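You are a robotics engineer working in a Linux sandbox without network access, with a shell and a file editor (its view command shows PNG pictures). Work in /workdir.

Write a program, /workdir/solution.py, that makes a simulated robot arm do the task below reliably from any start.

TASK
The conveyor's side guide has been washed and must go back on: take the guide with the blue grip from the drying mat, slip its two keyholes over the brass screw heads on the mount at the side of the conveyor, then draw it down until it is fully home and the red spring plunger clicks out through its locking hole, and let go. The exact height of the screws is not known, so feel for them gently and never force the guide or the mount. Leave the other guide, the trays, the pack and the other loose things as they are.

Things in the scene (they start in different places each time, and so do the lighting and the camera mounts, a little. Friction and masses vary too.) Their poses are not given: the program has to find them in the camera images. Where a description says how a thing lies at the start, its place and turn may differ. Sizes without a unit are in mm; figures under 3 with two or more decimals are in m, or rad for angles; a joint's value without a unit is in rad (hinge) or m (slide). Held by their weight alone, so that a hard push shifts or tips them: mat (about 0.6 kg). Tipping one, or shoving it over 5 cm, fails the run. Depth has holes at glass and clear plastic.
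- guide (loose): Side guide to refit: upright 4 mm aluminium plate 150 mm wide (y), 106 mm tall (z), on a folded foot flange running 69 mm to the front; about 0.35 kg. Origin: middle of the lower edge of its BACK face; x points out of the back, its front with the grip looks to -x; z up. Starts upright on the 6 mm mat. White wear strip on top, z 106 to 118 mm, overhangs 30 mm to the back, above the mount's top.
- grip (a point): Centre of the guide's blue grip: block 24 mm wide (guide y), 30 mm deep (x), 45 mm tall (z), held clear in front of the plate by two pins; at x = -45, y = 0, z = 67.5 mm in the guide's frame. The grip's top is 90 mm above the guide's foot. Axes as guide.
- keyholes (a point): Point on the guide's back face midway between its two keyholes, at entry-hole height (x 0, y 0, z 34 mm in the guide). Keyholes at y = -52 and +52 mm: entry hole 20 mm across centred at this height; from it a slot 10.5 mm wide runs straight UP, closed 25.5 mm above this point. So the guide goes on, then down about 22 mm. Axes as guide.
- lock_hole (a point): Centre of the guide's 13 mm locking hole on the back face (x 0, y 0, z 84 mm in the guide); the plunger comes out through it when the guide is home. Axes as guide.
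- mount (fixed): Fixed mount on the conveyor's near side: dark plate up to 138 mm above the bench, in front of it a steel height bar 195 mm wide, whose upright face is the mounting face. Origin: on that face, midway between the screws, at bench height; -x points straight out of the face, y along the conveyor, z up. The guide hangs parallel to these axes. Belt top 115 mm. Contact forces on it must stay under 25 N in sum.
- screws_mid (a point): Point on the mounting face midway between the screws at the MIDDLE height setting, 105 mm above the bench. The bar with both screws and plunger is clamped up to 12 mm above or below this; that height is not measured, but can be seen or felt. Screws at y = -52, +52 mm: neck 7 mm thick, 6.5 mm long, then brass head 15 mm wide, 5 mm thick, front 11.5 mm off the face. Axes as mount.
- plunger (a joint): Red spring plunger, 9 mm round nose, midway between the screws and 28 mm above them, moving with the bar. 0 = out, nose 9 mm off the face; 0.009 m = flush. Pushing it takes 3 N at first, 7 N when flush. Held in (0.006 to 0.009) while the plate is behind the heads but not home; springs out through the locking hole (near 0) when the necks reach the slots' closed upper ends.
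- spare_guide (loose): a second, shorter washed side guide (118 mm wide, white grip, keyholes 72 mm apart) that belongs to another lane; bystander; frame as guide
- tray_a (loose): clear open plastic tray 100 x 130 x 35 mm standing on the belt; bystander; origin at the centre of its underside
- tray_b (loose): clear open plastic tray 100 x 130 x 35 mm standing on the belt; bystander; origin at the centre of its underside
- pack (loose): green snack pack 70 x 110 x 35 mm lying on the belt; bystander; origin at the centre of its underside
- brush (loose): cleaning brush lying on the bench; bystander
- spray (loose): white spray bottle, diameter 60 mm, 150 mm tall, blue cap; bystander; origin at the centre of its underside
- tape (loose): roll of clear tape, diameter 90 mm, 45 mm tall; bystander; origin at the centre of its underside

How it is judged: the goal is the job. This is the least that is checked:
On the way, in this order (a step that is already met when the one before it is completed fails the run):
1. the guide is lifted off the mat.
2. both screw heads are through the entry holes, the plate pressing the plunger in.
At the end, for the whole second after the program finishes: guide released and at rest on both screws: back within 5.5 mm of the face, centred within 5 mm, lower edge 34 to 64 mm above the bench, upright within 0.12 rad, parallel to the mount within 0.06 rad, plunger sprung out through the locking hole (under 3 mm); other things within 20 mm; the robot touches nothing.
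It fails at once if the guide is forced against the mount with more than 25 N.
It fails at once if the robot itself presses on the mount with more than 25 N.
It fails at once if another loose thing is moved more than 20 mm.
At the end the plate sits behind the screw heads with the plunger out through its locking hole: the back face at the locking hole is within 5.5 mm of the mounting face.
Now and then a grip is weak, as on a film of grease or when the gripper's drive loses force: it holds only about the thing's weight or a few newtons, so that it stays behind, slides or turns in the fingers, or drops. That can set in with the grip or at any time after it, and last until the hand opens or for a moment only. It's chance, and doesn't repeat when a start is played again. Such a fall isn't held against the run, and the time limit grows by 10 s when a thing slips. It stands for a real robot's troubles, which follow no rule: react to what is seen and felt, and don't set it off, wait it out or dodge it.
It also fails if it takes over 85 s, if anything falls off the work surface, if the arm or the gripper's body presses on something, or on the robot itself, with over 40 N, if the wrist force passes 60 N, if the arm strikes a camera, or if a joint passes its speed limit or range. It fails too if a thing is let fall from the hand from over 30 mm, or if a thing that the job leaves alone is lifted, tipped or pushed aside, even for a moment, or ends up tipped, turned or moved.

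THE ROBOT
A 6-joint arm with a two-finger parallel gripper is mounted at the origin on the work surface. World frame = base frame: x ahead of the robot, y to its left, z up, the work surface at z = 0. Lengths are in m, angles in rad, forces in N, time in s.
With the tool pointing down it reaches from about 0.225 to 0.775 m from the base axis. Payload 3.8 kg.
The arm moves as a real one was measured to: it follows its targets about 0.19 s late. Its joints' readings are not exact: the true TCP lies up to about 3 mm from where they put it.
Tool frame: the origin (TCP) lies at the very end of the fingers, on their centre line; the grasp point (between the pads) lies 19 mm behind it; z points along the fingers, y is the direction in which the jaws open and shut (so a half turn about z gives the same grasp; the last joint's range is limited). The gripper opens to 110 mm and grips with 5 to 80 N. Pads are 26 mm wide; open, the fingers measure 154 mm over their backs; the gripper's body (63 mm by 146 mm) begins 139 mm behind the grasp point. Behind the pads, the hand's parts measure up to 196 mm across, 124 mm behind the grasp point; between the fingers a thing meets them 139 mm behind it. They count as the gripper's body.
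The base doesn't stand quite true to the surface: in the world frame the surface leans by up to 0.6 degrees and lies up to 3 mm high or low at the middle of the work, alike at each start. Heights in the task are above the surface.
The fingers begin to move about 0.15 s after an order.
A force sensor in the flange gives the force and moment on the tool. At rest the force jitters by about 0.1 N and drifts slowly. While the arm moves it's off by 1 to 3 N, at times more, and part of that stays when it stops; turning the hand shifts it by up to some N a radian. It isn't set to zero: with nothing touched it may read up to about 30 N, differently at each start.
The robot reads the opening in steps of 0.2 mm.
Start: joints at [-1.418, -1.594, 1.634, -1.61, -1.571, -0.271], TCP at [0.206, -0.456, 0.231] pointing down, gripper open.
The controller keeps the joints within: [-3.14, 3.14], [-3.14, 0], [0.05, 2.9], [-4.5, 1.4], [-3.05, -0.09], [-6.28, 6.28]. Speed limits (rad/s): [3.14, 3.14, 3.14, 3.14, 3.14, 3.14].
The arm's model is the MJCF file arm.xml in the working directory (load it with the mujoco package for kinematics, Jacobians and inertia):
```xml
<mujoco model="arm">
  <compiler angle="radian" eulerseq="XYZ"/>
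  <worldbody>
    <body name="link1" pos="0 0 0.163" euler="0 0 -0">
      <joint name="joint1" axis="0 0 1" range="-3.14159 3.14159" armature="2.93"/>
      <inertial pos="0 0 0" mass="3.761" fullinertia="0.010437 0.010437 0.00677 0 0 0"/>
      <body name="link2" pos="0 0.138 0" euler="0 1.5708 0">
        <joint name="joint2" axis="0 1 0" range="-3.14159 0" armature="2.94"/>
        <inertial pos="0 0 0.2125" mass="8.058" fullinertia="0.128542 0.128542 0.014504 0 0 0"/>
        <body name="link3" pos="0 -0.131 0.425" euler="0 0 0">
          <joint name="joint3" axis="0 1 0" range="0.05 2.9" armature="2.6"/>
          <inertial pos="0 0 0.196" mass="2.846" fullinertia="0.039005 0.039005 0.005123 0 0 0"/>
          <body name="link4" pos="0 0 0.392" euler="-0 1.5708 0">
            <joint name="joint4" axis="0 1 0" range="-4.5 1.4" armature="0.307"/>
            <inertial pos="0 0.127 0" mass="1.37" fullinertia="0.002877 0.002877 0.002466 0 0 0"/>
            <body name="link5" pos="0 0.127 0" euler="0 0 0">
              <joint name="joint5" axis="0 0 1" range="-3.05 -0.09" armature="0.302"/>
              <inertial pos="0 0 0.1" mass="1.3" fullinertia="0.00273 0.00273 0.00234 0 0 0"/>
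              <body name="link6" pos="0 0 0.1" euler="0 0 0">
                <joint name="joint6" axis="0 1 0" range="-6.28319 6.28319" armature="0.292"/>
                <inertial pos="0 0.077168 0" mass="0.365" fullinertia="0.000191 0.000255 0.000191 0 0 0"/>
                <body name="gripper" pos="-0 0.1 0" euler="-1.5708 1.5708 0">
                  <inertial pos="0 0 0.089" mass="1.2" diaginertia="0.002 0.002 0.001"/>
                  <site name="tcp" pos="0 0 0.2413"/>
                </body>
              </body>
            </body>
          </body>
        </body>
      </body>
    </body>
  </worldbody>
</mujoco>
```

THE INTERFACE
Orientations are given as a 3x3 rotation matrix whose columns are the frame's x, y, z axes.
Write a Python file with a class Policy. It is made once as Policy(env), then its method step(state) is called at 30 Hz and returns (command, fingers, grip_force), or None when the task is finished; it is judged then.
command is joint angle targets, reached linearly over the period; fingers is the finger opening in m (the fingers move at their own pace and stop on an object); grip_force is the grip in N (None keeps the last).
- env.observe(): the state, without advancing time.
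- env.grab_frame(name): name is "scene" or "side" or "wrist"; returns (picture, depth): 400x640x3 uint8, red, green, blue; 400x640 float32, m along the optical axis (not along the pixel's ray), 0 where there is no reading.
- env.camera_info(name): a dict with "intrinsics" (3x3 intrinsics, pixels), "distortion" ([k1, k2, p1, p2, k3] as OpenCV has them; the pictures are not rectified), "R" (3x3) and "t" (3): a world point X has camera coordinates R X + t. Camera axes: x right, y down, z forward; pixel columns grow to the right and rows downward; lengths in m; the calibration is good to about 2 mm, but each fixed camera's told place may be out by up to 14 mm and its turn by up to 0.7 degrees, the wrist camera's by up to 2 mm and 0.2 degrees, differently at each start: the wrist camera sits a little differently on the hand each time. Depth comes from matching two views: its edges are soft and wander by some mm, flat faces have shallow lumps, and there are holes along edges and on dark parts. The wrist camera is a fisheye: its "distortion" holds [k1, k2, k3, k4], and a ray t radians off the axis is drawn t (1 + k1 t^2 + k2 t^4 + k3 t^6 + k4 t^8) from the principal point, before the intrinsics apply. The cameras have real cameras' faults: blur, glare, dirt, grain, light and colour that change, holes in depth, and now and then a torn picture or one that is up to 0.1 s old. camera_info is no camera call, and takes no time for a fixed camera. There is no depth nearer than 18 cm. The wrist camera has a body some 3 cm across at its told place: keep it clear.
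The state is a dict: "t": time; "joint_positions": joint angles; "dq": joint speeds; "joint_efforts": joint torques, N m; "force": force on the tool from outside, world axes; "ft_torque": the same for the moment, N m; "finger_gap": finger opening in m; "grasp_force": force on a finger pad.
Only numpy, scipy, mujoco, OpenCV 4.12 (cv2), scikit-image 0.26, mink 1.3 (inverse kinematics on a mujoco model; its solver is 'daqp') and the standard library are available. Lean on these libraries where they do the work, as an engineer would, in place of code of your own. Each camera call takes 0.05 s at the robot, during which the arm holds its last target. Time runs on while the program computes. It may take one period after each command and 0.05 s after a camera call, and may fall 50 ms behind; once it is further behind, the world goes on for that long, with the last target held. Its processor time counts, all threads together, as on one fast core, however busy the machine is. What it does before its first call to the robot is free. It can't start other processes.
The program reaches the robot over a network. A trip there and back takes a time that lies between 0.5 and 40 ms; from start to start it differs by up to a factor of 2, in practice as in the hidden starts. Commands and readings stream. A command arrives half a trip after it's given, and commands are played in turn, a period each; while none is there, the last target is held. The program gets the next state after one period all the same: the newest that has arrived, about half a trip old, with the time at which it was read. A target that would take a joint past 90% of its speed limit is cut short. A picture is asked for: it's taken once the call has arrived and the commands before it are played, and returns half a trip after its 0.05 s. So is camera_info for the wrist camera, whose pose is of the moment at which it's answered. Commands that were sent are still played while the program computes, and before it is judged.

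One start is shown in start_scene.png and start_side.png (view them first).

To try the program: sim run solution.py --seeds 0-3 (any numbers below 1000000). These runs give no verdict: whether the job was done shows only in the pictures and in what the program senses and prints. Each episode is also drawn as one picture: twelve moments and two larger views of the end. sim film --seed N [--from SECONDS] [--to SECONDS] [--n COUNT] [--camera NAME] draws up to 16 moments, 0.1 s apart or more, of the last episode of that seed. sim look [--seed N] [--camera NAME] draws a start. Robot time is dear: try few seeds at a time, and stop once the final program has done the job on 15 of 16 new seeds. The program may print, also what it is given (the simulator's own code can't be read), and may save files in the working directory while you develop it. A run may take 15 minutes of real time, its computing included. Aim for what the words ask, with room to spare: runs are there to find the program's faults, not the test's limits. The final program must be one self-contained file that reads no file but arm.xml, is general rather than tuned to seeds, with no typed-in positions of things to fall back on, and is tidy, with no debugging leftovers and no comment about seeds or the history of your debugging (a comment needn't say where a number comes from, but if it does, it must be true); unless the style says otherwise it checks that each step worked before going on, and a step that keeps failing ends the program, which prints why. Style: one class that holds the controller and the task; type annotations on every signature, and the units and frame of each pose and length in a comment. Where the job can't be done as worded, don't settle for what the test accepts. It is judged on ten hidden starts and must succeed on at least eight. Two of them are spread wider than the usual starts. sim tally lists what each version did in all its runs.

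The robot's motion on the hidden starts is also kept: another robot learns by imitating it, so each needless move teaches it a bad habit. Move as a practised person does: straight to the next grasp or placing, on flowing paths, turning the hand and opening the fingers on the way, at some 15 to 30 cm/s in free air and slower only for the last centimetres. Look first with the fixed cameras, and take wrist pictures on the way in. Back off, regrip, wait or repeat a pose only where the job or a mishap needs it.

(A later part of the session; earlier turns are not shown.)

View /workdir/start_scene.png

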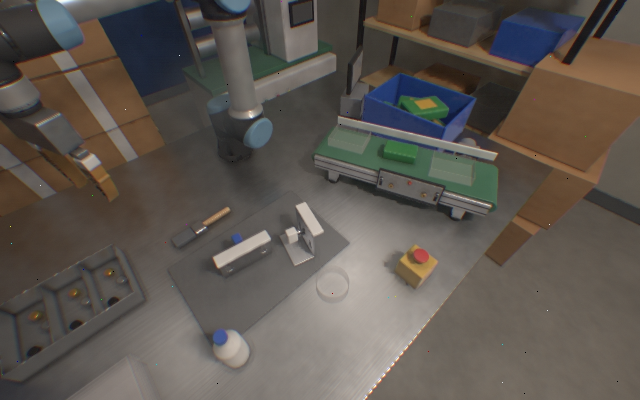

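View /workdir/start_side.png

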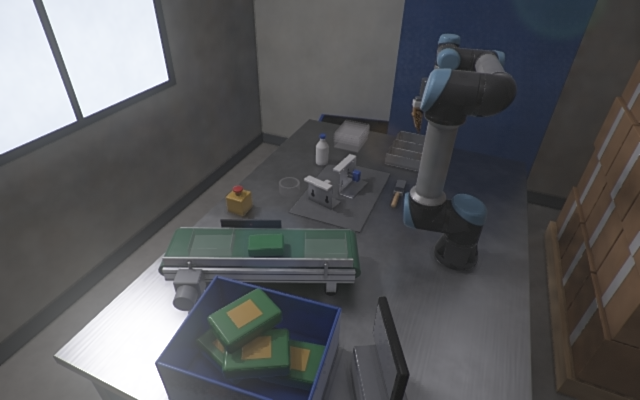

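```bash
cd /workdir; cat > dev/ed2.py <<'E'
s=open('solution.py').read()
def rep(a,b):
    global s
    assert s.count(a)==1,a; s=s.replace(a,b)
def between(a,b,new):
    global s
    i=s.index(a);j=s.index(b,i);s=s[:i]+new+s[j:]

between("GRIP = GUIDE","class Policy",'''GUIDE_CORNERS = np.array([corner for box in GUIDE_BOXES for corner in product(*box.T)])
GUIDE_BOUNDS = np.array([[GUIDE_CORNERS.min(axis=0), GUIDE_CORNERS.max(axis=0)]])
GRIP = GUIDE_BOXES[3].mean(axis=0)  # m, guide frame
KEYHOLES = np.array([0.0, 0.0, 0.034])  # m, guide frame: midway between the entry holes
LOCK_HOLE_Z = 0.084  # m, guide frame
DRAW = 0.022  # m, from the entry holes down to home
ON_BACK = np.arctan2(0.106, 0.030)  # rad, its pitch when it lies on its lower edge and its strip
# How it may come to lie or lean after a fall: rotation vectors (rad) from upright.
POSTURES = [(0, 0, 0), (0, ON_BACK, 0), (0, 0.6, 0), (0, -0.7, 0), (0, -1.5, 0),
            (np.pi / 2, 0, 0), (-np.pi / 2, 0, 0)]
MAT = 0.006  # m, thickness

# The mount; m in the mount frame unless noted.
SCREW_Y = 0.052
SCREW_HEIGHT = 0.105  # m above the bench, at the middle setting
HEAD_X = -0.0115  # the heads' front faces
HEAD_RADIUS = 0.0075
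PLUNGER = np.array([-0.0045, 0.0, 0.028])  # centre of its round nose when it is out
PLUNGER_FORCE = ([-0.0105, -0.009, 0.0], [0.0, 3.0, 7.0])  # x of the plate's back, and N
BELT_HEIGHT = 0.115  # m above the bench
# Points on the conveyor's near side and over its load, whose clear trays give no depth.
CONVEYOR = np.array([(x, y, z) for y in np.arange(-0.32, 0.33, 0.02) for x, z in
                     [(-0.005, z) for z in np.arange(-0.08, 0.05, 0.02)]
                     + [(x, 0.05) for x in np.arange(0.01, 0.2, 0.03)]])

# The hand's parts as (low corner, high corner), m in the tool frame, with the fingers at OPENING.
HAND_BOXES = np.array([
    [[-0.014, -0.042, -0.040], [0.014, 0.042, 0.000]],  # fingertips
    [[-0.014, -0.060, -0.110], [0.014, 0.060, -0.040]],  # fingers
    [[-0.025, -0.085, -0.158], [0.025, 0.085, -0.110]],  # finger mounts
    [[-0.032, -0.073, -0.260], [0.032, 0.073, -0.158]],  # body
    [[-0.087, -0.025, -0.245], [-0.032, 0.020, -0.200]],  # camera
])
PAD_DEPTH = 0.019  # m, grasp point behind the TCP
# Lean of the fingers towards the plate (rad), best first: at the first, the wrist camera sees
# both the held guide's front and, over its top, the screws.
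TILTS = np.radians([25, 20, 30, 15, 40, 45, 50, 55, 10])
OPENING = 0.060  # m
GRIP_FORCE = 70.0  # N
PICTURE_AGE = 0.045  # s, from a picture's exposure to the state that arrives with it
# rad; inside the controller's ranges, with the elbow kept from straightening and from folding up.
JOINT_RANGES = [[-3.1, 3.1], [-3.1, -0.04], [0.45, 2.55], [-4.4, 1.3], [-3.0, -0.15], [-6.2, 6.2]]

# Motion.
SPEED = 0.28  # m/s in free air
ACCELERATION = 0.8  # m/s^2
TURN_RADIUS = 0.17  # m of path that a radian of turning counts for
FEEL_X = -0.018  # m, mount frame: where feeling for the screws begins
FEEL_SPEED = 0.008  # m/s
SEAT_X = -0.0011  # m, mount frame: the plate's back when it is free of both face and heads
STIFFNESS = 6000.0  # N/m, of the arm towards the mount
# Where to try the entry holes (y, z in m, mount frame) if the heads stop the plate.
TRIES = [(0, 0), (0, 0.0025), (0, -0.0025), (0.0025, 0), (-0.0025, 0), (0, 0.005), (0, -0.005)]
ATTEMPTS = 7


''')
rep('''        self.arm = mink.Configuration(model)  # as commanded
        self.probe = mink.Configuration(model)  # for forward kinematics
        self.reach = mink.FrameTask("tcp", "site", position_cost=1.0, orientation_cost=0.3)
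''','''        model.jnt_range[:] = JOINT_RANGES
        self.arm = mink.Configuration(model)  # as commanded
        self.probe = mink.Configuration(model)  # for trying things out
        # At the edge of its reach the hand keeps to its path and leans instead.
        self.reach = mink.FrameTask("tcp", "site", position_cost=1.0, orientation_cost=0.05)
''')
rep('''        self.mount = np.eye(4)  # mount in world
''','''        self.grip_gap = 0.0  # m, the finger gap that goes with `held`
        self.slips = 0  # since the fingers last closed
        self.mount = np.eye(4)  # mount in world
        self.sighted = False  # whether the wrist camera has measured the mount
''')
between("    def _job(self)","    # ------------------------------------------------------------------ poses",'''    def _job(self) -> Steps:
        self._survey()
        for _ in range(ATTEMPTS):
            if (self._gripping() or (yield from self._pick())) and (yield from self._fit()):
                yield from self._open()
            else:
                yield from self._recover()
            if not self._gripping() and self._is_home(self.guide) and (yield from self._leave()):
                return
        raise RuntimeError(f"the guide is still not home after {ATTEMPTS} attempts")

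    def _survey(self) -> None:
        """Place the bench, the guide, the mount and the clutter before moving."""
        for _ in range(6):
            self.bench = self._fit_bench(self._picture("wrist"))
            view = self._levelled(self._picture("scene"))
            mount = self._search_mount(view)
            guide = None if mount is None else self._search_guide(view, POSTURES[:1])
            if guide is not None:
                break
        else:
            raise RuntimeError("the scene camera does not show both the guide and the mount")
        self.guide = self._upright(guide @ self._pose(GRIP), MAT + GRIP[2]) @ self._pose(-GRIP)
        self.mount = mount
        self.clutter = self._find_clutter(view)

    def _pick(self) -> Steps:
        """Go to the grip, correcting the aim on the way, and close on it; True if it is held."""
        planned = self.guide
        path = self._approach(planned)

        def correct_aim() -> bool:
            view = self._picture("wrist")
            seen = self._track_guide(view, self._centre_on_blue(view, self.guide))
            if seen is not None:
                # A picture from the moving hand is trusted only for place and heading on the bench.
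                old, new = planned @ self._pose(GRIP), seen @ self._pose(GRIP)
                self.shift = (self._pose([*new[:2, 3], 0], [0, 0, self._heading(new) - self._heading(old)])
                              @ self._pose([*-old[:2, 3], 0]))
                self.guide = self.shift @ planned
            return seen is not None

        def first_look() -> bool:
            correct_aim()
            return True

        self.fingers = OPENING
        from_afar = np.linalg.norm(path[:, :3, 3] - path[-1, :3, 3], axis=1).max() > 0.1
        cues = [(0.15, first_look), (0.07, correct_aim)] if from_afar else []
        if not (yield from self._follow(path, end_speed=0.03, cues=cues)):
            print("The guide is not where it was seen.")
            return False
        if self.grip_gap == 0.0:
            # First pick: the scene camera's error, found here, is much the same all over the bench.
            error = self.guide[:3, 3] - planned[:3, 3]
            self.mount, self.clutter = self._moved(self.mount, error), self.clutter + error
        yield from self._until(lambda: self._lag() < 0.006, 0.5)
        self.fingers = 0.0
        yield from self._until(lambda: self.history[-2]["grasp_force"] > 0.9 * GRIP_FORCE, 1.0)
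        self.held = inv(self._tool_pose()) @ self.guide
        self.grip_gap, self.slips = self.state["finger_gap"], 0
        return self._gripping() and not self._slipping()

    def _fit(self) -> Steps:
        """Take the held guide from where it is to home on the screws; True if it got there."""
        if self._is_on_screws(self._tool_pose() @ self.held):
            engaged = yield from self._press_again()
        else:
            engaged = (yield from self._carry()) and (yield from self._sight()) and (yield from self._engage())
        if not (engaged and (yield from self._draw_down())):
            return False
        guide = self._see_held()
        if guide is None or not self._is_home(guide):
            return False
        self.guide = guide
        return True

    def _carry(self) -> Steps:
        """Lift the guide no higher than need be and bring it before the mount; False if it slips."""
        path = self._clear_path(self._viewpoint(), -0.03 * self.mount[:3, 0], self._obstacles())
        return (yield from self._follow(path, start_speed=0.03, stop=self._slipping))

    def _sight(self) -> Steps:
        """Measure the screws and the held guide in one picture, so that the camera's error cancels.

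        False if the guide is no longer as it was gripped.
        """
        yield from self._until(self._still, 0.6)
        guide = None
        for _ in range(5):
            view = self._picture("wrist")
            guide = self._track_guide(view, view.tool @ self.held)
            if guide is None:
                continue
            if self._apart(inv(view.tool) @ guide, self.held) > 0.012:
                return False
            mount = self._measure_mount(view)
            if mount is not None:
                self.held, self.mount, self.sighted = inv(view.tool) @ guide, mount, True
                return True
        if guide is not None:
            raise RuntimeError("the wrist camera does not show the two screws")
        return False

    def _engage(self) -> Steps:
        """Slip the entry holes over the heads, feeling around if they catch; True if they went on."""
        for y, z in TRIES:
            self.aim = np.array([FEEL_X, y, z])
            path = self._path([self._tool_for(self.aim)])
            if not self._is_clear(path, self.clutter):
                path = self._clear_path(path[-1], np.zeros(3), self.clutter)
            if not (yield from self._follow(path, end_speed=0.012, stop=self._slipping)):
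                return False
            while self.aim[0] < FEEL_X + 0.004:
                yield self._nudge([FEEL_SPEED, 0, 0])
            self.tare = np.mean([state["force"] for state in list(self.history)[-6:]], axis=0)
            if (yield from self._press_on()):
                self.mount = self.mount @ self._pose([0, y, z])
                self.aim -= [0, y, z]
                return True
            yield self._nudge([0, 0, 0])
            guide = self._see_held()
            if guide is None or self._apart(guide, self._tool_pose() @ self.held) > 0.002:
                return False
            print("The heads stop the plate; feeling beside that place.")
        raise RuntimeError("the entry holes do not go over the screw heads")

    def _press_again(self) -> Steps:
        """Square up a guide that was gripped on the screws and press it in; True if it is in."""
        guide = self._see_held()
        if guide is None:
            return False
        self.held = inv(self._tool_pose()) @ guide
        x, _, z = self._holes()
        self.aim = np.array([min(x, SEAT_X), 0.0, z if self._is_captive(guide) else 0.0])
        squared = yield from self._follow(self._path([self._tool_for(self.aim)]), top_speed=FEEL_SPEED,
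                                          stop=lambda: np.linalg.norm(self._force()) > 14.0)
        return squared and (self._is_captive(guide) or (yield from self._press_on()))

    def _press_on(self) -> Steps:
        """Ease the plate over the heads and in against the plunger; True if it got behind them."""
        deadline = self.state["t"] + 3.0
        while self.state["t"] < deadline and not self._slipping():
            x, push = self._holes()[0], -self._force()[0]
            if push > np.interp(x, *PLUNGER_FORCE) + 3.5 or np.abs(self._force()[1:]).max() > 9.0:
                at_face = x > -0.0025
                self.aim[0] = x if at_face else x - 0.001
                return at_face
            if x > SEAT_X - 0.0007:
                return push > 4.0
            speed = FEEL_SPEED if x < HEAD_X + 0.002 else 0.014
            speed = np.clip(6.0 * (SEAT_X + push / STIFFNESS - self.aim[0]), 0.0, speed)
            yield self._nudge([speed, *self._give()[1:]])
        return False

    def _draw_down(self) -> Steps:
        """Slide the slots down the necks until their ends bear; True if the plunger clicked out."""
        while self.aim[2] > -DRAW - 0.005 and not self._slipping():
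            force, (x, _, z) = self._force(), self._holes()
            clicked = z < -DRAW + 0.005 and -force[0] < 3.5
            if force[2] > (3.0 if clicked else 8.0) or np.linalg.norm(force) > 16.0:
                self.aim[2] = z
                yield self._nudge([0, 0, 0])
                return clicked
            speed = np.interp(-self.aim[2], [0.003, 0.008, 0.015, DRAW - 0.002, DRAW],
                              [0.007, 0.016, 0.016, 0.007, 0.0035])
            inward = np.clip(1.5 * (SEAT_X - x), -0.002, 0.002) if -force[0] < 9.0 else -0.002
            yield self._nudge([inward, self._give()[1], -speed])
        return False

    def _open(self) -> Steps:
        self.fingers = OPENING
        if not (yield from self._until(lambda: self.state["finger_gap"] > 0.04, 1.5)):
            raise RuntimeError("the fingers do not open")

    def _leave(self) -> Steps:
        """Draw the open hand away; True if the guide is then seen home with the plunger out."""
        away = self._moved(self.target, self.mount[:3, :3] @ [-0.065, 0.0, 0.065])
        yield from self._follow(self._path([away]))
        yield from self._until(self._still, 0.6)
        for _ in range(4):
            view = self._picture("wrist")
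            guide = self._track_guide(view, self.guide)
            if guide is not None and self._is_home(guide) and self._shows_plunger(view, guide):
                return True
        print("The guide does not look locked.")
        yield from self._find_again()
        return False

    # ------------------------------------------------------------------ mishaps

    def _recover(self) -> Steps:
        """Sort out a mishap: ends with the guide firmly held, or let go and found at rest."""
        yield from self._until(self._still, 0.6)
        guide = self._see_held()
        if guide is not None and not self._is_captive(guide) and self._holes_of(guide)[0] > -0.04:
            print("Drawing the guide back from the mount.")
            self.slips += 1
            yield from self._withdraw(guide)
            guide = self._see_held()
        if guide is not None and not self._is_captive(guide):
            self.slips += 1
            before = self.held = inv(self._tool_pose()) @ guide
            yield from self._until(lambda: False, 0.15)
            guide = self._see_held()
            if guide is not None:
                self.held = inv(self._tool_pose()) @ guide
                self.grip_gap = self.state["finger_gap"]
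                if self.slips == 1 and self._apart(self.held, before) < 0.0015 and self._is_well_held():
                    print("The guide shifted in the fingers but holds; going on.")
                    return
                print("The grip is poor; setting the guide down to grip it afresh.")
                yield from self._set_down()
        if guide is None and self._gripping():
            print("The held guide cannot be made out; setting it down.")
            yield from self._set_down()
        self.guide = self._tool_pose() @ self.held if guide is None or self.slips else guide
        yield from self._open()
        yield from self._until(lambda: False, 0.4)
        yield from self._find_again()

    def _withdraw(self, guide: Array) -> Steps:
        """Take the guide (in world) back off the screws, without forcing it."""
        tare = self.state["force"]
        rise = np.clip(-self._holes_of(guide)[2], 0.0, 0.003)
        for offset, speed in (([-0.014, 0.0, rise], 0.012), ([-0.1, 0.0, 0.0], SPEED)):
            path = self._path([self._moved(self.target, self.mount[:3, :3] @ offset)])
            free = yield from self._follow(path, top_speed=speed, stop=lambda: not self._gripping()
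                                           or np.linalg.norm(self.state["force"] - tare) > 16.0)
            if not free:
                yield self._command(self._tool_pose())
                break
        yield from self._until(self._still, 0.6)

    def _set_down(self) -> Steps:
        """Stand the held guide on a free spot, or lay it on its back if it has swung too far."""
        guide = self._tool_pose() @ self.held
        pitch = 0.0 if self._tilt() < 1.05 else ON_BACK
        here = self._upright(guide, MAT + 0.008) @ self._pose(turn=[0, pitch, 0])
        if self._height(guide) < MAT + 0.012:
            path = self._path([here @ inv(self.held)])
        else:
            path = self._clear_path(self._free_spot(here) @ inv(self.held), np.array([0, 0, 0.03]),
                                    self._obstacles())
        if not (yield from self._follow(path, end_speed=0.015, stop=lambda: not self._gripping())):
            return
        yield from self._until(self._still, 0.4)
        tare = self.state["force"][2]
        path = self._path([self._moved(self.target, [0, 0, -MAT - 0.011])])
        yield from self._follow(path, top_speed=FEEL_SPEED,
                                stop=lambda: self.state["force"][2] - tare > 2.5)
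        yield self._command(self._tool_pose())

    def _free_spot(self, guide: Array) -> Array:
        """The nearest place (guide in world) with room for the guide, standing or toppled."""
        obstacles = self._obstacles()
        for offset in sorted(product(np.arange(-0.16, 0.17, 0.02), repeat=2), key=np.linalg.norm):
            spot = self._moved(guide, self.bench[:3, :2] @ offset)
            footprint = np.array([[[-0.07, -0.075, 0.0], [0.125, 0.075, 0.2]]])
            if (self._gaps(self._upright(spot, 0.0), footprint, obstacles).min() > 0.02
                    and 0.42 < np.hypot(*spot[:2, 3]) < 0.7):
                return spot
        raise RuntimeError("there is no free spot to set the guide down")

    def _find_again(self) -> Steps:
        """Find the loose guide, raising the open hand if it is in the cameras' way."""
        for _ in range(3):
            view = self._picture("wrist")
            guide = self._track_guide(view, self.guide)
            if guide is None or self._agreement(view, guide)[0] < 0.6:
                guide = self._search_guide(view, POSTURES)
            for name in ("scene", "side"):
                if guide is None:
                    guide = self._search_guide(self._levelled(self._picture(name)), POSTURES)
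            if guide is not None:
                self.guide = guide
                return
            back = -0.08 * self.target[:3, 2] * (self.target[2, 3] < 0.22)
            yield from self._follow(self._path([self._moved(self.target, back)]))
            yield from self._until(self._still, 0.6)
        raise RuntimeError("the guide cannot be found again")

    # ------------------------------------------------------------------ where the guide is

    def _gripping(self) -> bool:
        return self.fingers == 0.0 and 0.006 < self.state["finger_gap"] < 0.032

    def _slipping(self) -> bool:
        """The soft pads close further or lose their force when the grip moves between them."""
        return (abs(self.state["finger_gap"] - self.grip_gap) > 0.0005
                or self.state["grasp_force"] < 0.5 * GRIP_FORCE)

    def _tilt(self) -> float:
        """The fingers' lean (rad) towards the held guide's plate."""
        return float(np.arctan2(self.held[2, 0], -self.held[2, 2]))

    def _height(self, guide: Array) -> float:
        """Of the guide's (in world) lowest corner above the bench, m."""
        return float(self._apply(inv(self.bench) @ guide, GUIDE_CORNERS)[:, 2].min())

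    def _is_well_held(self) -> bool:
        """Whether the guide hangs free, with the pads still on its grip at a workable lean."""
        x, _, z = self._apply(inv(self.held), np.array([0, 0, -PAD_DEPTH])) - GRIP
        return (abs(x) < 0.012 and abs(z) < 0.016 and 0.2 < self._tilt() < 1.0 and not self._slipping()
                and self._height(self._tool_pose() @ self.held) > MAT + 0.004)

    def _holes_of(self, guide: Array) -> Array:
        """The entry holes' midpoint (m, mount frame) for this guide in world."""
        return self._apply(inv(self.mount) @ guide, KEYHOLES)

    def _holes(self) -> Array:
        """The held guide's entry holes' midpoint (m, mount frame), by the joints' readings."""
        return self._holes_of(self._tool_pose() @ self.held)

    def _is_on_screws(self, guide: Array) -> bool:
        x, y, z = self._holes_of(guide)
        square = np.linalg.norm(self._turn_of(inv(self.mount) @ guide)) < 0.3
        return self.sighted and square and x > HEAD_X and abs(y) < 0.008 and -DRAW - 0.005 < z < 0.008

    def _is_captive(self, guide: Array) -> bool:
        """Whether the guide (in world) is so far down behind the heads that it cannot come off."""
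        x, _, z = self._holes_of(guide)
        return self._is_on_screws(guide) and x > -0.004 and z < -0.005

    def _is_home(self, guide: Array) -> bool:
        return self._is_captive(guide) and self._holes_of(guide)[2] < -DRAW + 0.002

    # ------------------------------------------------------------------ planning

    def _obstacles(self) -> Array:
        """Points (m, world) on the clutter and the conveyor."""
        return np.r_[self.clutter, self._apply(self.mount, CONVEYOR)]

    def _gaps(self, frame: Array, boxes: Array, points: Array) -> Array:
        """Each point's (m, world) distance to the nearest of the boxes in `frame` (a pose in world)."""
        local = self._apply(inv(frame), points)[:, None]
        return np.linalg.norm(local - np.clip(local, boxes[:, 0], boxes[:, 1]), axis=2).min(axis=1)

    def _approach(self, guide: Array) -> Array:
        """A path (tool in world) to the best grasp of the guide (in world) that is open to the arm."""
        obstacles = self.clutter if self._is_on_screws(guide) else self._obstacles()
        options = []
        for tilt in TILTS:
            goal = guide @ self._pose(GRIP, [0, np.pi - tilt, 0]) @ self._pose([0, 0, PAD_DEPTH])
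            if -goal[2, 2] < np.cos(0.63):
                continue
            via = [goal]
            if self._apart(goal, self.target) > 0.05:
                via.insert(0, self._moved(goal, np.array([0, 0, 0.085]) - 0.055 * goal[:3, 2]))
                rise = via[0][2, 3] - self.target[2, 3]
                if rise > 0.02:
                    via.insert(0, self._moved(self.target, [0, 0, rise]))
            path = self._path(via)
            if self._reaches(path):
                room = min(self._gaps(tool, HAND_BOXES, obstacles).min(initial=1.0) for tool in path[:-150:-15])
                if room > 0.012:
                    return path
                options.append((room, path))
        room, path = max(options, key=lambda option: option[0], default=(0.0, None))
        if room < 0.003:
            raise RuntimeError("the guide lies so that the fingers cannot get to its grip")
        return path

    def _viewpoint(self) -> Array:
        """Tool in world, near the mount and clear of clutter, where the screws show over the guide."""
        x, _, z = (inv(self.held) @ self.eye)[:3, 3] - GUIDE_BOXES[1, 1]
        slope = max(-x / z, 0.45)  # of the line of sight over the wear strip: run per unit of drop
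        heights = [0.0, -0.035, 0.08] if slope < 0.8 else [-0.035, 0.0, 0.08]
        tools = [self._tool_for([-0.055 - slope * (0.11 + z), y, z])
                 for y in (0.0, 0.04, -0.04, 0.08, -0.08) for z in heights]
        for tool in tools:
            if self._gaps(tool @ self.held, GUIDE_BOUNDS, self.clutter).min(initial=1.0) > 0.022:
                return tool
        raise RuntimeError("there is no room for the guide in front of the mount")

    def _is_clear(self, path: Array, obstacles: Array) -> bool:
        """Whether the held guide keeps clear of the points (m, world) along a path (tool in world)."""
        def gaps(tool: Array) -> Array:
            return self._gaps(tool @ self.held, GUIDE_BOUNDS, obstacles)

        margin = np.minimum(0.022, 0.7 * np.minimum(gaps(path[0]), gaps(path[-1])))
        return all((gaps(tool) >= margin).all() for tool in path[::12])

    def _clear_path(self, goal: Array, lead: Array, obstacles: Array) -> Array:
        """The lowest arch to `goal` (tool in world) on which the held guide misses the obstacles.

        Where it can, it comes in by the point `lead` (m, world axes) from the goal.
        """
        start, guide = self.target, self.target @ self.held
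        nearness = max(self._apply(inv(self.mount) @ guide, GUIDE_CORNERS)[:, 0].max() + 0.06, 0.0)
        for rise in max(0.065 - self._height(guide), 0.0) + np.arange(0.0, 0.17, 0.02):
            top = self._moved(start, [0, 0, rise] - nearness * self.mount[:3, 0])
            over = self._moved(goal, [0, 0, max(top[2, 3] - goal[2, 3], 0.0)])
            for middle in (self._moved(goal, lead), self._between(top, over, 0.5), over):
                path = self._path([top, middle, goal])
                if self._is_clear(path, obstacles):
                    return path
        raise RuntimeError("there is no clear way for the guide")

''')
between("    def _stood(self","    def _tool_for",'''    def _apart(self, first: Array, second: Array) -> float:
        """How much two poses differ, m: their shift, plus their turn as seen 0.06 m out."""
        change = inv(first) @ second
        return float(np.linalg.norm(change[:3, 3]) + 0.06 * np.linalg.norm(self._turn_of(change)))

''')
rep("np.subtract(at, [0, 0, KEYHOLE_Z])","at - KEYHOLES")
between('''    def _holes(self) -> Array:
        """The held guide's entry holes' midpoint (m, mount frame), by the joints' readings."""
        return self._apply(''',"    def _give","")
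between("    def _still(self)","    def _until",'''    def _lag(self) -> float:
        """How far (m) the tool is behind its target."""
        return self._apart(self._tool_pose(), self.target)

    def _still(self) -> bool:
        return self._lag() < 0.0012 or (self._lag() < 0.03 and np.abs(self.state["dq"]).max() < 0.01)

    def _solve(self, arm: mink.Configuration, tool: Array) -> Array:
        """Move the model to the tool in world; returns the shift (m) and turn (rad) still missing."""
        self.reach.set_target(mink.SE3.from_matrix(tool))
        for _ in range(3):
            change = mink.solve_ik(arm, [self.reach], 1.0, "daqp", 1e-7, limits=self.limits)
            arm.integrate_inplace(change, 1.0)
        return np.linalg.norm(self.reach.compute_error(arm).reshape(2, 3), axis=1)

    def _reaches(self, path: Array) -> bool:
        """Whether the arm can follow the path (tool in world) and take up its last pose exactly."""
        self.probe.update(self.arm.q)
        misses = [self._solve(self.probe, tool) for tool in [*path[::40], path[-1], path[-1]]]
        return np.max(misses, axis=0)[0] < 0.005 and misses[-1][1] < 0.005

    def _command(self, tool: Array) -> Array:
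        """Joint targets (rad) for the tool in world."""
        if self._solve(self.arm, tool)[0] > 0.008:
            raise RuntimeError("the hand's next pose is out of reach")
        self.target = tool
        return self.arm.q.copy()

''')
rep('''    def _path(self, via: list[Array], rounding: float = 0.03) -> Array:''','''    def _path(self, via: list[Array]) -> Array:''')
rep('''        Corners are rounded over about `rounding` m. Turning is split into a swing about the
        vertical, taken the way that winds the last joint least, and the remaining tilt.
''','''        Corners are rounded. Turning is split into a swing about the vertical, taken the way
        that turns the last joint least within its range, and the remaining tilt.
''')
rep('''self._turn_of(np.eye(4))]], 0.0
''','''0.0, 0.0, 0.0]], 0.0
        last_joint = self.arm.q[5]
''')
rep('''            turned += base + (wrist + np.pi) % (2 * np.pi) - np.pi
''','''            wrist = (wrist + np.pi) % (2 * np.pi) - np.pi
            if abs(last_joint - wrist) > 5.7 and abs(wrist) > 0.3:
                wrist -= 2 * np.pi * np.sign(wrist)
            last_joint -= wrist
            turned += base + wrist
''')
rep("min(rounding / marks[1], pad / 4)","min(0.03 / marks[1], pad / 4)")
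between('''    def _clear_path(self, goal: Array) -> Array:''',"    def _between","")
between("    def _follow(self","        turns = Rotation",'''    def _follow(self, path: Array, start_speed: float = SPEED, top_speed: float = SPEED,
                end_speed: float = 0.05, cues: Sequence[tuple[float, Callable[[], bool]]] = (),
                stop: Callable[[], bool] = lambda: False) -> Steps:
        """Run along `path` (tool in world) at these speeds (m/s); True if its end was reached.

        A cue is called when that much path (m) is left, and may set `self.shift`. The move is
        given up if a cue fails several times running, or as soon as `stop` is true.
        """
''')
rep("np.minimum(SPEED, np.sqrt","np.minimum(top_speed, np.sqrt")
rep("        limit = np.minimum(limit, end_speed + 4.0 * (along[-1] - along))\n","        limit = np.minimum(limit, np.minimum(start_speed + 4 * along, end_speed + 4 * (along[-1] - along)))\n")
rep('''            if cues and along[-1] - along[k] < cues[0][0]:
                cues.pop(0)[1]()
''','''            if stop():
                return False
            if cues and along[-1] - along[k] < cues[0][0]:
                cue = cues.pop(0)[1]
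                if not any(cue() for _ in range(4)):
                    return False
        return True
''')
rep("        low, high = GUIDE_BOXES[:, 0].min(axis=0) - 0.02, GUIDE_BOXES[:, 1].max(axis=0) + 0.02\n        points, _ = self._inside(view, guess, low, high)\n","        points, _ = self._inside(view, guess, GUIDE_BOUNDS[0, 0] - 0.02, GUIDE_BOUNDS[0, 1] + 0.02)\n")
between("    def _search_guide","    # ------------------------------------------------------------------ seeing the mount",'''    def _best_fit(self, view: View, guesses: list[Array]) -> Array | None:
        """Guide in world, fitted from the likeliest of the guesses; None if none fits."""
        def merit(guide: Array) -> float:
            confirmed, seen_through = self._agreement(view, guide)
            return confirmed - seen_through

        fits = [self._track_guide(view, guess) for guess in sorted(guesses, key=merit)[-4:]]
        return max((fit for fit in fits if fit is not None), key=merit, default=None)

    def _search_guide(self, view: View, postures: Sequence[Sequence[float]]) -> Array | None:
        """Guide in world: tries each posture at every heading about each small blue patch."""
        cloud = self._cloud(view, self.bench)
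        blue = self._blueness(cv2.GaussianBlur(view.rgb, (0, 0), 0.8)) > 0.07
        labels, _ = ndimage.label(blue & (cloud[..., 2] > 0) & (cloud[..., 2] < 0.16))
        eye = self._apply(inv(self.bench), view.camera[:3, 3])
        guesses = []
        for label in np.flatnonzero(np.bincount(labels.ravel())[1:] >= 10) + 1:
            patch = cloud[labels == label]
            centre = np.median(patch, axis=0)
            if np.median(np.linalg.norm(patch - centre, axis=1)) > 0.025 or np.hypot(*centre[:2]) > 0.85:
                continue
            centre += 0.012 * (centre - eye) / np.linalg.norm(centre - eye)
            for posture in postures:
                lying = self._pose(turn=posture) @ self._pose(-GRIP)
                headings = [self.bench @ self._pose(centre, [0, 0, yaw]) @ lying
                            for yaw in np.radians(np.arange(0, 360, 12))]
                if -0.02 < self._height(headings[0]) < 0.035:
                    guesses += headings
        return self._best_fit(view, guesses)

    def _see_held(self) -> Array | None:
        """Guide in world, however it has swung or slid in the fingers; None if it is not in them."""
        for _ in range(3):
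            if not self._gripping():
                break
            view = self._picture("wrist")
            guide = self._track_guide(view, view.tool @ self.held)
            if guide is None or self._apart(guide, view.tool @ self.held) > 0.01:
                swung = [view.tool @ self.held @ self._pose(GRIP, [0, pitch, 0]) @ self._pose(-GRIP)
                         for pitch in np.arange(-0.6, 1.5, 0.15)]
                guide = self._best_fit(view, [self._centre_on_blue(view, guess) for guess in swung])
            if guide is not None:
                return self._tool_pose() @ inv(view.tool) @ guide
        return None

    def _shows_plunger(self, view: View, guide: Array) -> bool:
        """Whether the guide's (in world) locking hole is redder than the plate around it."""
        span = np.linspace(-0.015, 0.015, 31)
        plate = self._rectify(view, guide, [GUIDE_BOXES[0, 0, 0], span, LOCK_HOLE_Z + span])
        redness = cv2.GaussianBlur((plate[..., 0] - plate[..., 1]) / (plate.sum(axis=2) + 30), (0, 0), 1.0)
        print("red", redness[9:22, 7:24].max() - np.median(redness))
        return redness[9:22, 7:24].max() - np.median(redness) > 0.025

''')
rep("        print(span*1e3, np.round(contrast), redness[row + half, column] - np.median(redness))\n","")
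between("        cloud = self._cloud(view, self.bench)\n        steps","        _, first",'''        cloud = self._cloud(view, self.bench)
        smooth = ndimage.morphological_gradient(view.depth, 3) < 0.025
        solid = cloud[smooth & (cloud[..., 2] > 0.02) & (cloud[..., 2] < 0.185)]
        # Broad holes in depth may be clear plastic, as tall as the roll of tape.
        holes = ndimage.binary_opening(view.depth == 0, np.ones((3, 3)))
        camera = inv(self.bench) @ view.camera
        rays = self.rays[view.name][holes] @ camera[:3, :3].T
        clear = camera[:3, 3] + rays * (TAPE_HEIGHT - camera[2, 3]) / rays[:, 2:]
        solid, clear = self._apply(self.bench, solid), self._apply(self.bench, clear)
        points = np.r_[solid[self._gaps(self.guide, GUIDE_BOXES, solid) > 0.014],
                       clear[self._gaps(self.guide, GUIDE_BOUNDS, clear) > 0.08]]
        points = points[(self._apply(inv(self.mount), points)[:, 0] < -0.04)
                        & (np.linalg.norm(points - self.guide[:3, 3], axis=1) < 0.6)]
''')
rep("MAT = 0.006  # m, thickness\n","MAT = 0.006  # m, thickness\nTAPE_HEIGHT = 0.045  # m\n")
open('solution.py','w').write(s)
E
python dev/ed2.py
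cat > dev/t3.py <<'E'
# offline kinematic check of approach + carry on captured starts and on a wide spread of made-up poses
from u import *
sys.path.insert(0,'.');import glob,time,solution as S
class Env:
    def __init__(s,d):s.d=d
    def observe(s):return s.d['st']
    def camera_info(s,n):return s.d[n+'_info']
    def grab_frame(s,n):return s.d[n][0]
def go(P):
    qs=[P.arm.q.copy()];t=time.time();path=P._approach(P.guide);ta=time.time()-t;qs+=list(P._follow(path));P.held=inv(P.target)@P.guide;n1=len(qs)
    t=time.time();vp=P._viewpoint();path=P._clear_path(vp,-.03*P.mount[:3,0],P._obstacles());tc=time.time()-t;dev=0
    for q in P._follow(path,start_speed=.03):qs.append(q);dev=max(dev,np.linalg.norm(P._turn_of(inv(fk(q))@P.target)))
    qs=np.array(qs);cam=1
    for q in qs[::3]:fk(q);cam=min(cam,np.linalg.norm(D.xpos[4:]-P._told_pose('scene')[:3,3],axis=1).min())
    return 'tilt %.0f plan %.2f %.2f  T %.1f %.1f  rise %.3f dq %.2f q6 %.1f elbow %.2f %.2f dev %.2f cam %.2f'%(np.degrees(P._tilt()),ta,tc,n1/30,(len(qs)-n1)/30,path[:,2,3].max()-path[0,2,3],np.abs(np.diff(qs,axis=0)).max()*30,np.abs(qs[:,5]).max(),qs[:,2].min(),qs[:,2].max(),dev,cam),P._holes_of(vp@P.held).round(3)
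for f in sorted(glob.glob('data/cap*')):
    d=pickle.load(open(f,'rb'));P=S.Policy(Env(d));t=time.time()
    try:P._survey();print(f[-10:],'%.2f'%(time.time()-t),len(P.clutter),np.round(P._agreement(P._levelled(P._picture('scene')),P.guide),2),*go(P))
    except RuntimeError as e:print(f,e)
mount=P.mount
for gx,gy in [(.42,-.08),(.42,-.38),(.63,-.38),(.63,-.1)]:
  for yaw in range(-180,180,45):
    P.arm.update(d['st']['joint_positions']);P.target=fk(P.arm.q);P.guide=T(Rz(np.radians(yaw)),[gx,gy,.003])@T(np.eye(3),[.045,0,0])
    P.clutter=np.array([[x,gy+.17+y,.124] for x in np.arange(.4,.7,.02) for y in (0,.02)]) if gy<-.2 else np.array([[0,0,0.]])
    try:print(gx,gy,yaw,go(P)[0])
    except RuntimeError as e:print(gx,gy,yaw,e)
E
OMP_NUM_THREADS=1 python dev/t3.py
```

```text
286532.pkl 0.24 885 [0.69 0.09] tilt 25 plan 0.02 0.01  T 2.5 2.3  rise 0.066 dq 1.41 q6 2.2 elbow 1.42 2.54 dev 0.00 cam 0.47 [-0.123  0.    -0.   ]
286724.pkl 0.22 889 [0.74 0.11] tilt 25 plan 0.02 0.01  T 2.5 2.5  rise 0.066 dq 1.50 q6 2.3 elbow 1.42 2.38 dev 0.00 cam 0.49 [-0.123  0.     0.   ]
data/cap_1799217287245.pkl the scene camera does not show both the guide and the mount
287394.pkl 0.36 1010 [0.8  0.08] tilt 25 plan 0.04 0.19  T 3.1 2.6  rise 0.159 dq 1.21 q6 2.7 elbow 1.31 1.80 dev 0.00 cam 0.46 [-0.123  0.    -0.   ]
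300260.pkl 0.21 955 [0.77 0.07] tilt 25 plan 0.03 0.14  T 2.3 2.9  rise 0.146 dq 1.13 q6 2.2 elbow 0.70 2.02 dev 0.00 cam 0.34 [-0.173 -0.     0.08 ]
336784.pkl 0.44 848 [0.68 0.04] tilt 25 plan 0.04 0.02  T 2.6 2.6  rise 0.065 dq 2.09 q6 2.4 elbow 1.63 2.37 dev 0.00 cam 0.51 [-0.123 -0.    -0.   ]
340118.pkl 0.47 927 [0.8  0.11] tilt 25 plan 0.04 0.02  T 3.0 2.0  rise 0.066 dq 1.76 q6 4.0 elbow 1.18 1.82 dev 0.00 cam 0.42 [-0.123  0.    -0.   ]
352468.pkl 0.34 830 [0.77 0.08] tilt 25 plan 0.04 0.02  T 2.9 2.1  rise 0.066 dq 1.71 q6 4.1 elbow 1.29 1.90 dev 0.00 cam 0.47 [-0.123  0.     0.   ]
355524.pkl 0.28 815 [0.79 0.06] tilt 25 plan 0.02 0.01  T 3.0 2.4  rise 0.067 dq 1.37 q6 4.2 elbow 0.85 1.87 dev 0.00 cam 0.42 [-0.123 -0.     0.   ]
358961.pkl 0.29 803 [0.82 0.04] tilt 25 plan 0.05 0.01  T 3.3 1.4  rise 0.065 dq 1.03 q6 2.5 elbow 1.39 1.84 dev 0.00 cam 0.48 [-0.123 -0.     0.   ]
data/cap_2_361118.pkl the scene camera does not show both the guide and the mount
366760.pkl 0.26 761 [0.85 0.03] tilt 25 plan 0.02 0.07  T 3.2 2.3  rise 0.146 dq 1.13 q6 2.7 elbow 0.45 1.72 dev 0.00 cam 0.31 [-0.173  0.     0.08 ]
379168.pkl 0.21 905 [0.73 0.09] tilt 25 plan 0.02 0.13  T 2.2 3.4  rise 0.159 dq 1.28 q6 2.2 elbow 1.30 2.21 dev 0.00 cam 0.42 [-0.123 -0.     0.   ]
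381568.pkl 0.19 739 [0.74 0.08] tilt 25 plan 0.02 0.01  T 2.6 2.2  rise 0.066 dq 1.28 q6 2.4 elbow 1.04 2.05 dev 0.00 cam 0.40 [-0.123  0.    -0.   ]
387394.pkl 0.18 819 [0.75 0.03] tilt 25 plan 0.02 0.01  T 2.6 2.7  rise 0.066 dq 1.82 q6 3.9 elbow 0.95 1.90 dev 0.00 cam 0.44 [-0.123 -0.    -0.   ]
390034.pkl 0.22 840 [0.84 0.05] tilt 25 plan 0.02 0.10  T 3.3 2.9  rise 0.159 dq 1.35 q6 3.2 elbow 1.02 1.73 dev 0.00 cam 0.38 [-0.123  0.    -0.   ]
393371.pkl 0.19 672 [0.74 0.09] tilt 25 plan 0.02 0.01  T 2.6 2.2  rise 0.066 dq 1.17 q6 2.3 elbow 1.03 2.25 dev 0.00 cam 0.40 [-0.123 -0.    -0.   ]
395108.pkl 0.19 996 [0.8  0.06] tilt 25 plan 0.02 0.12  T 2.7 3.0  rise 0.159 dq 1.58 q6 4.1 elbow 0.90 1.80 dev 0.00 cam 0.36 [-0.123 -0.     0.   ]
400919.pkl 0.26 659 [0.82 0.05] tilt 25 plan 0.02 0.01  T 2.9 2.0  rise 0.065 dq 1.56 q6 4.0 elbow 0.96 1.81 dev 0.00 cam 0.41 [-0.123 -0.     0.   ]
407624.pkl 0.26 919 [0.69 0.05] tilt 25 plan 0.02 0.14  T 2.0 3.9  rise 0.159 dq 1.14 q6 2.2 elbow 1.12 2.25 dev 0.00 cam 0.45 [-0.123  0.     0.   ]
409667.pkl 0.31 867 [0.79 0.09] tilt 25 plan 0.02 0.11  T 2.5 3.0  rise 0.159 dq 1.15 q6 2.3 elbow 0.93 1.82 dev 0.00 cam 0.34 [-0.123 -0.     0.   ]
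0.42 -0.08 -180 tilt 25 plan 0.02 0.01  T 2.9 2.1  rise 0.065 dq 1.77 q6 4.0 elbow 1.04 1.91 dev 0.00 cam 0.39
0.42 -0.08 -135 tilt 25 plan 0.01 0.01  T 2.7 2.5  rise 0.065 dq 1.61 q6 4.0 elbow 1.00 1.98 dev 0.00 cam 0.39
0.42 -0.08 -90 tilt 25 plan 0.01 0.01  T 2.6 2.9  rise 0.065 dq 1.60 q6 4.0 elbow 0.93 2.24 dev 0.00 cam 0.39
0.42 -0.08 -45 tilt 25 plan 0.01 0.01  T 2.5 2.7  rise 0.065 dq 1.59 q6 2.3 elbow 1.08 2.50 dev 0.00 cam 0.40
0.42 -0.08 0 tilt 20 plan 0.06 0.01  T 2.6 2.3  rise 0.065 dq 1.16 q6 2.2 elbow 1.15 2.48 dev 0.00 cam 0.41
0.42 -0.08 45 tilt 25 plan 0.03 0.01  T 2.8 2.0  rise 0.065 dq 1.27 q6 2.3 elbow 1.08 2.35 dev 0.00 cam 0.40
0.42 -0.08 90 tilt 25 plan 0.04 0.01  T 3.2 1.8  rise 0.065 dq 1.08 q6 2.4 elbow 1.08 2.05 dev 0.00 cam 0.40
0.42 -0.08 135 tilt 25 plan 0.04 0.01  T 3.6 1.9  rise 0.065 dq 1.21 q6 3.0 elbow 1.07 1.90 dev 0.00 cam 0.40
0.42 -0.38 -180 tilt 25 plan 0.03 0.09  T 2.5 3.3  rise 0.157 dq 1.87 q6 4.0 elbow 0.83 1.74 dev 0.00 cam 0.33
0.42 -0.38 -135 tilt 25 plan 0.01 0.10  T 2.1 3.6  rise 0.157 dq 1.74 q6 4.0 elbow 0.72 1.80 dev 0.00 cam 0.32
0.42 -0.38 -90 tilt 25 plan 0.01 0.12  T 1.9 4.1  rise 0.157 dq 1.18 q6 2.3 elbow 0.94 2.10 dev 0.00 cam 0.35
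0.42 -0.38 -45 tilt 25 plan 0.01 0.11  T 1.8 3.8  rise 0.157 dq 1.00 q6 2.3 elbow 0.93 2.25 dev 0.00 cam 0.35
0.42 -0.38 0 tilt 25 plan 0.01 0.10  T 2.0 3.4  rise 0.157 dq 0.96 q6 2.3 elbow 0.93 2.12 dev 0.00 cam 0.35
0.42 -0.38 45 tilt 25 plan 0.01 0.09  T 2.4 3.2  rise 0.157 dq 1.30 q6 2.3 elbow 0.93 1.79 dev 0.00 cam 0.34
0.42 -0.38 90 tilt 25 plan 0.01 0.09  T 2.8 3.1  rise 0.157 dq 1.41 q6 2.7 elbow 0.91 1.73 dev 0.00 cam 0.34
0.42 -0.38 135 tilt 25 plan 0.02 0.09  T 3.2 3.1  rise 0.157 dq 1.47 q6 3.3 elbow 0.89 1.71 dev 0.00 cam 0.34
0.63 -0.38 -180 tilt 25 plan 0.02 0.09  T 3.0 3.0  rise 0.158 dq 2.75 q6 4.0 elbow 0.45 1.67 dev 0.17 cam 0.28
0.63 -0.38 -135 tilt 25 plan 0.01 0.10  T 2.7 3.3  rise 0.159 dq 1.36 q6 4.0 elbow 0.45 1.68 dev 0.13 cam 0.28
0.63 -0.38 -90 tilt 25 plan 0.01 0.12  T 2.5 3.9  rise 0.159 dq 1.38 q6 2.3 elbow 0.92 1.70 dev 0.00 cam 0.34
0.63 -0.38 -45 tilt 25 plan 0.01 0.10  T 2.5 3.6  rise 0.159 dq 1.20 q6 2.3 elbow 0.92 1.75 dev 0.00 cam 0.34
0.63 -0.38 0 tilt 25 plan 0.01 0.09  T 2.6 3.2  rise 0.159 dq 0.95 q6 2.3 elbow 0.91 1.71 dev 0.00 cam 0.34
0.63 -0.38 45 tilt 25 plan 0.01 0.08  T 2.8 2.9  rise 0.159 dq 0.87 q6 2.3 elbow 0.90 1.68 dev 0.00 cam 0.33
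0.63 -0.38 90 tilt 25 plan 0.02 0.08  T 3.2 2.8  rise 0.159 dq 1.82 q6 2.5 elbow 0.45 1.67 dev 0.01 cam 0.32
0.63 -0.38 135 tilt 20 plan 0.04 0.08  T 3.6 2.9  rise 0.159 dq 1.95 q6 3.1 elbow 0.45 1.65 dev 0.11 cam 0.29
0.63 -0.1 -180 tilt 25 plan 0.02 0.00  T 3.3 1.7  rise 0.065 dq 1.53 q6 4.0 elbow 0.67 1.78 dev 0.00 cam 0.37
0.63 -0.1 -135 tilt 25 plan 0.02 0.01  T 3.1 2.2  rise 0.065 dq 1.39 q6 4.0 elbow 0.66 1.82 dev 0.00 cam 0.38
0.63 -0.1 -90 tilt 25 plan 0.02 0.01  T 3.0 2.6  rise 0.065 dq 1.77 q6 4.0 elbow 0.57 1.86 dev 0.00 cam 0.37
0.63 -0.1 -45 tilt 25 plan 0.02 0.01  T 2.9 2.4  rise 0.065 dq 1.81 q6 2.3 elbow 1.08 1.97 dev 0.00 cam 0.40
0.63 -0.1 0 tilt 25 plan 0.02 0.01  T 3.0 2.0  rise 0.065 dq 1.75 q6 2.3 elbow 1.08 2.05 dev 0.00 cam 0.40
0.63 -0.1 45 tilt 25 plan 0.02 0.00  T 3.2 1.5  rise 0.065 dq 1.40 q6 2.3 elbow 1.08 1.89 dev 0.00 cam 0.40
0.63 -0.1 90 tilt 25 plan 0.02 0.00  T 3.5 1.2  rise 0.065 dq 1.02 q6 2.3 elbow 1.08 1.83 dev 0.00 cam 0.40
0.63 -0.1 135 tilt 25 plan 0.02 0.01  T 3.9 1.3  rise 0.065 dq 1.16 q6 2.8 elbow 0.81 1.79 dev 0.00 cam 0.33
```

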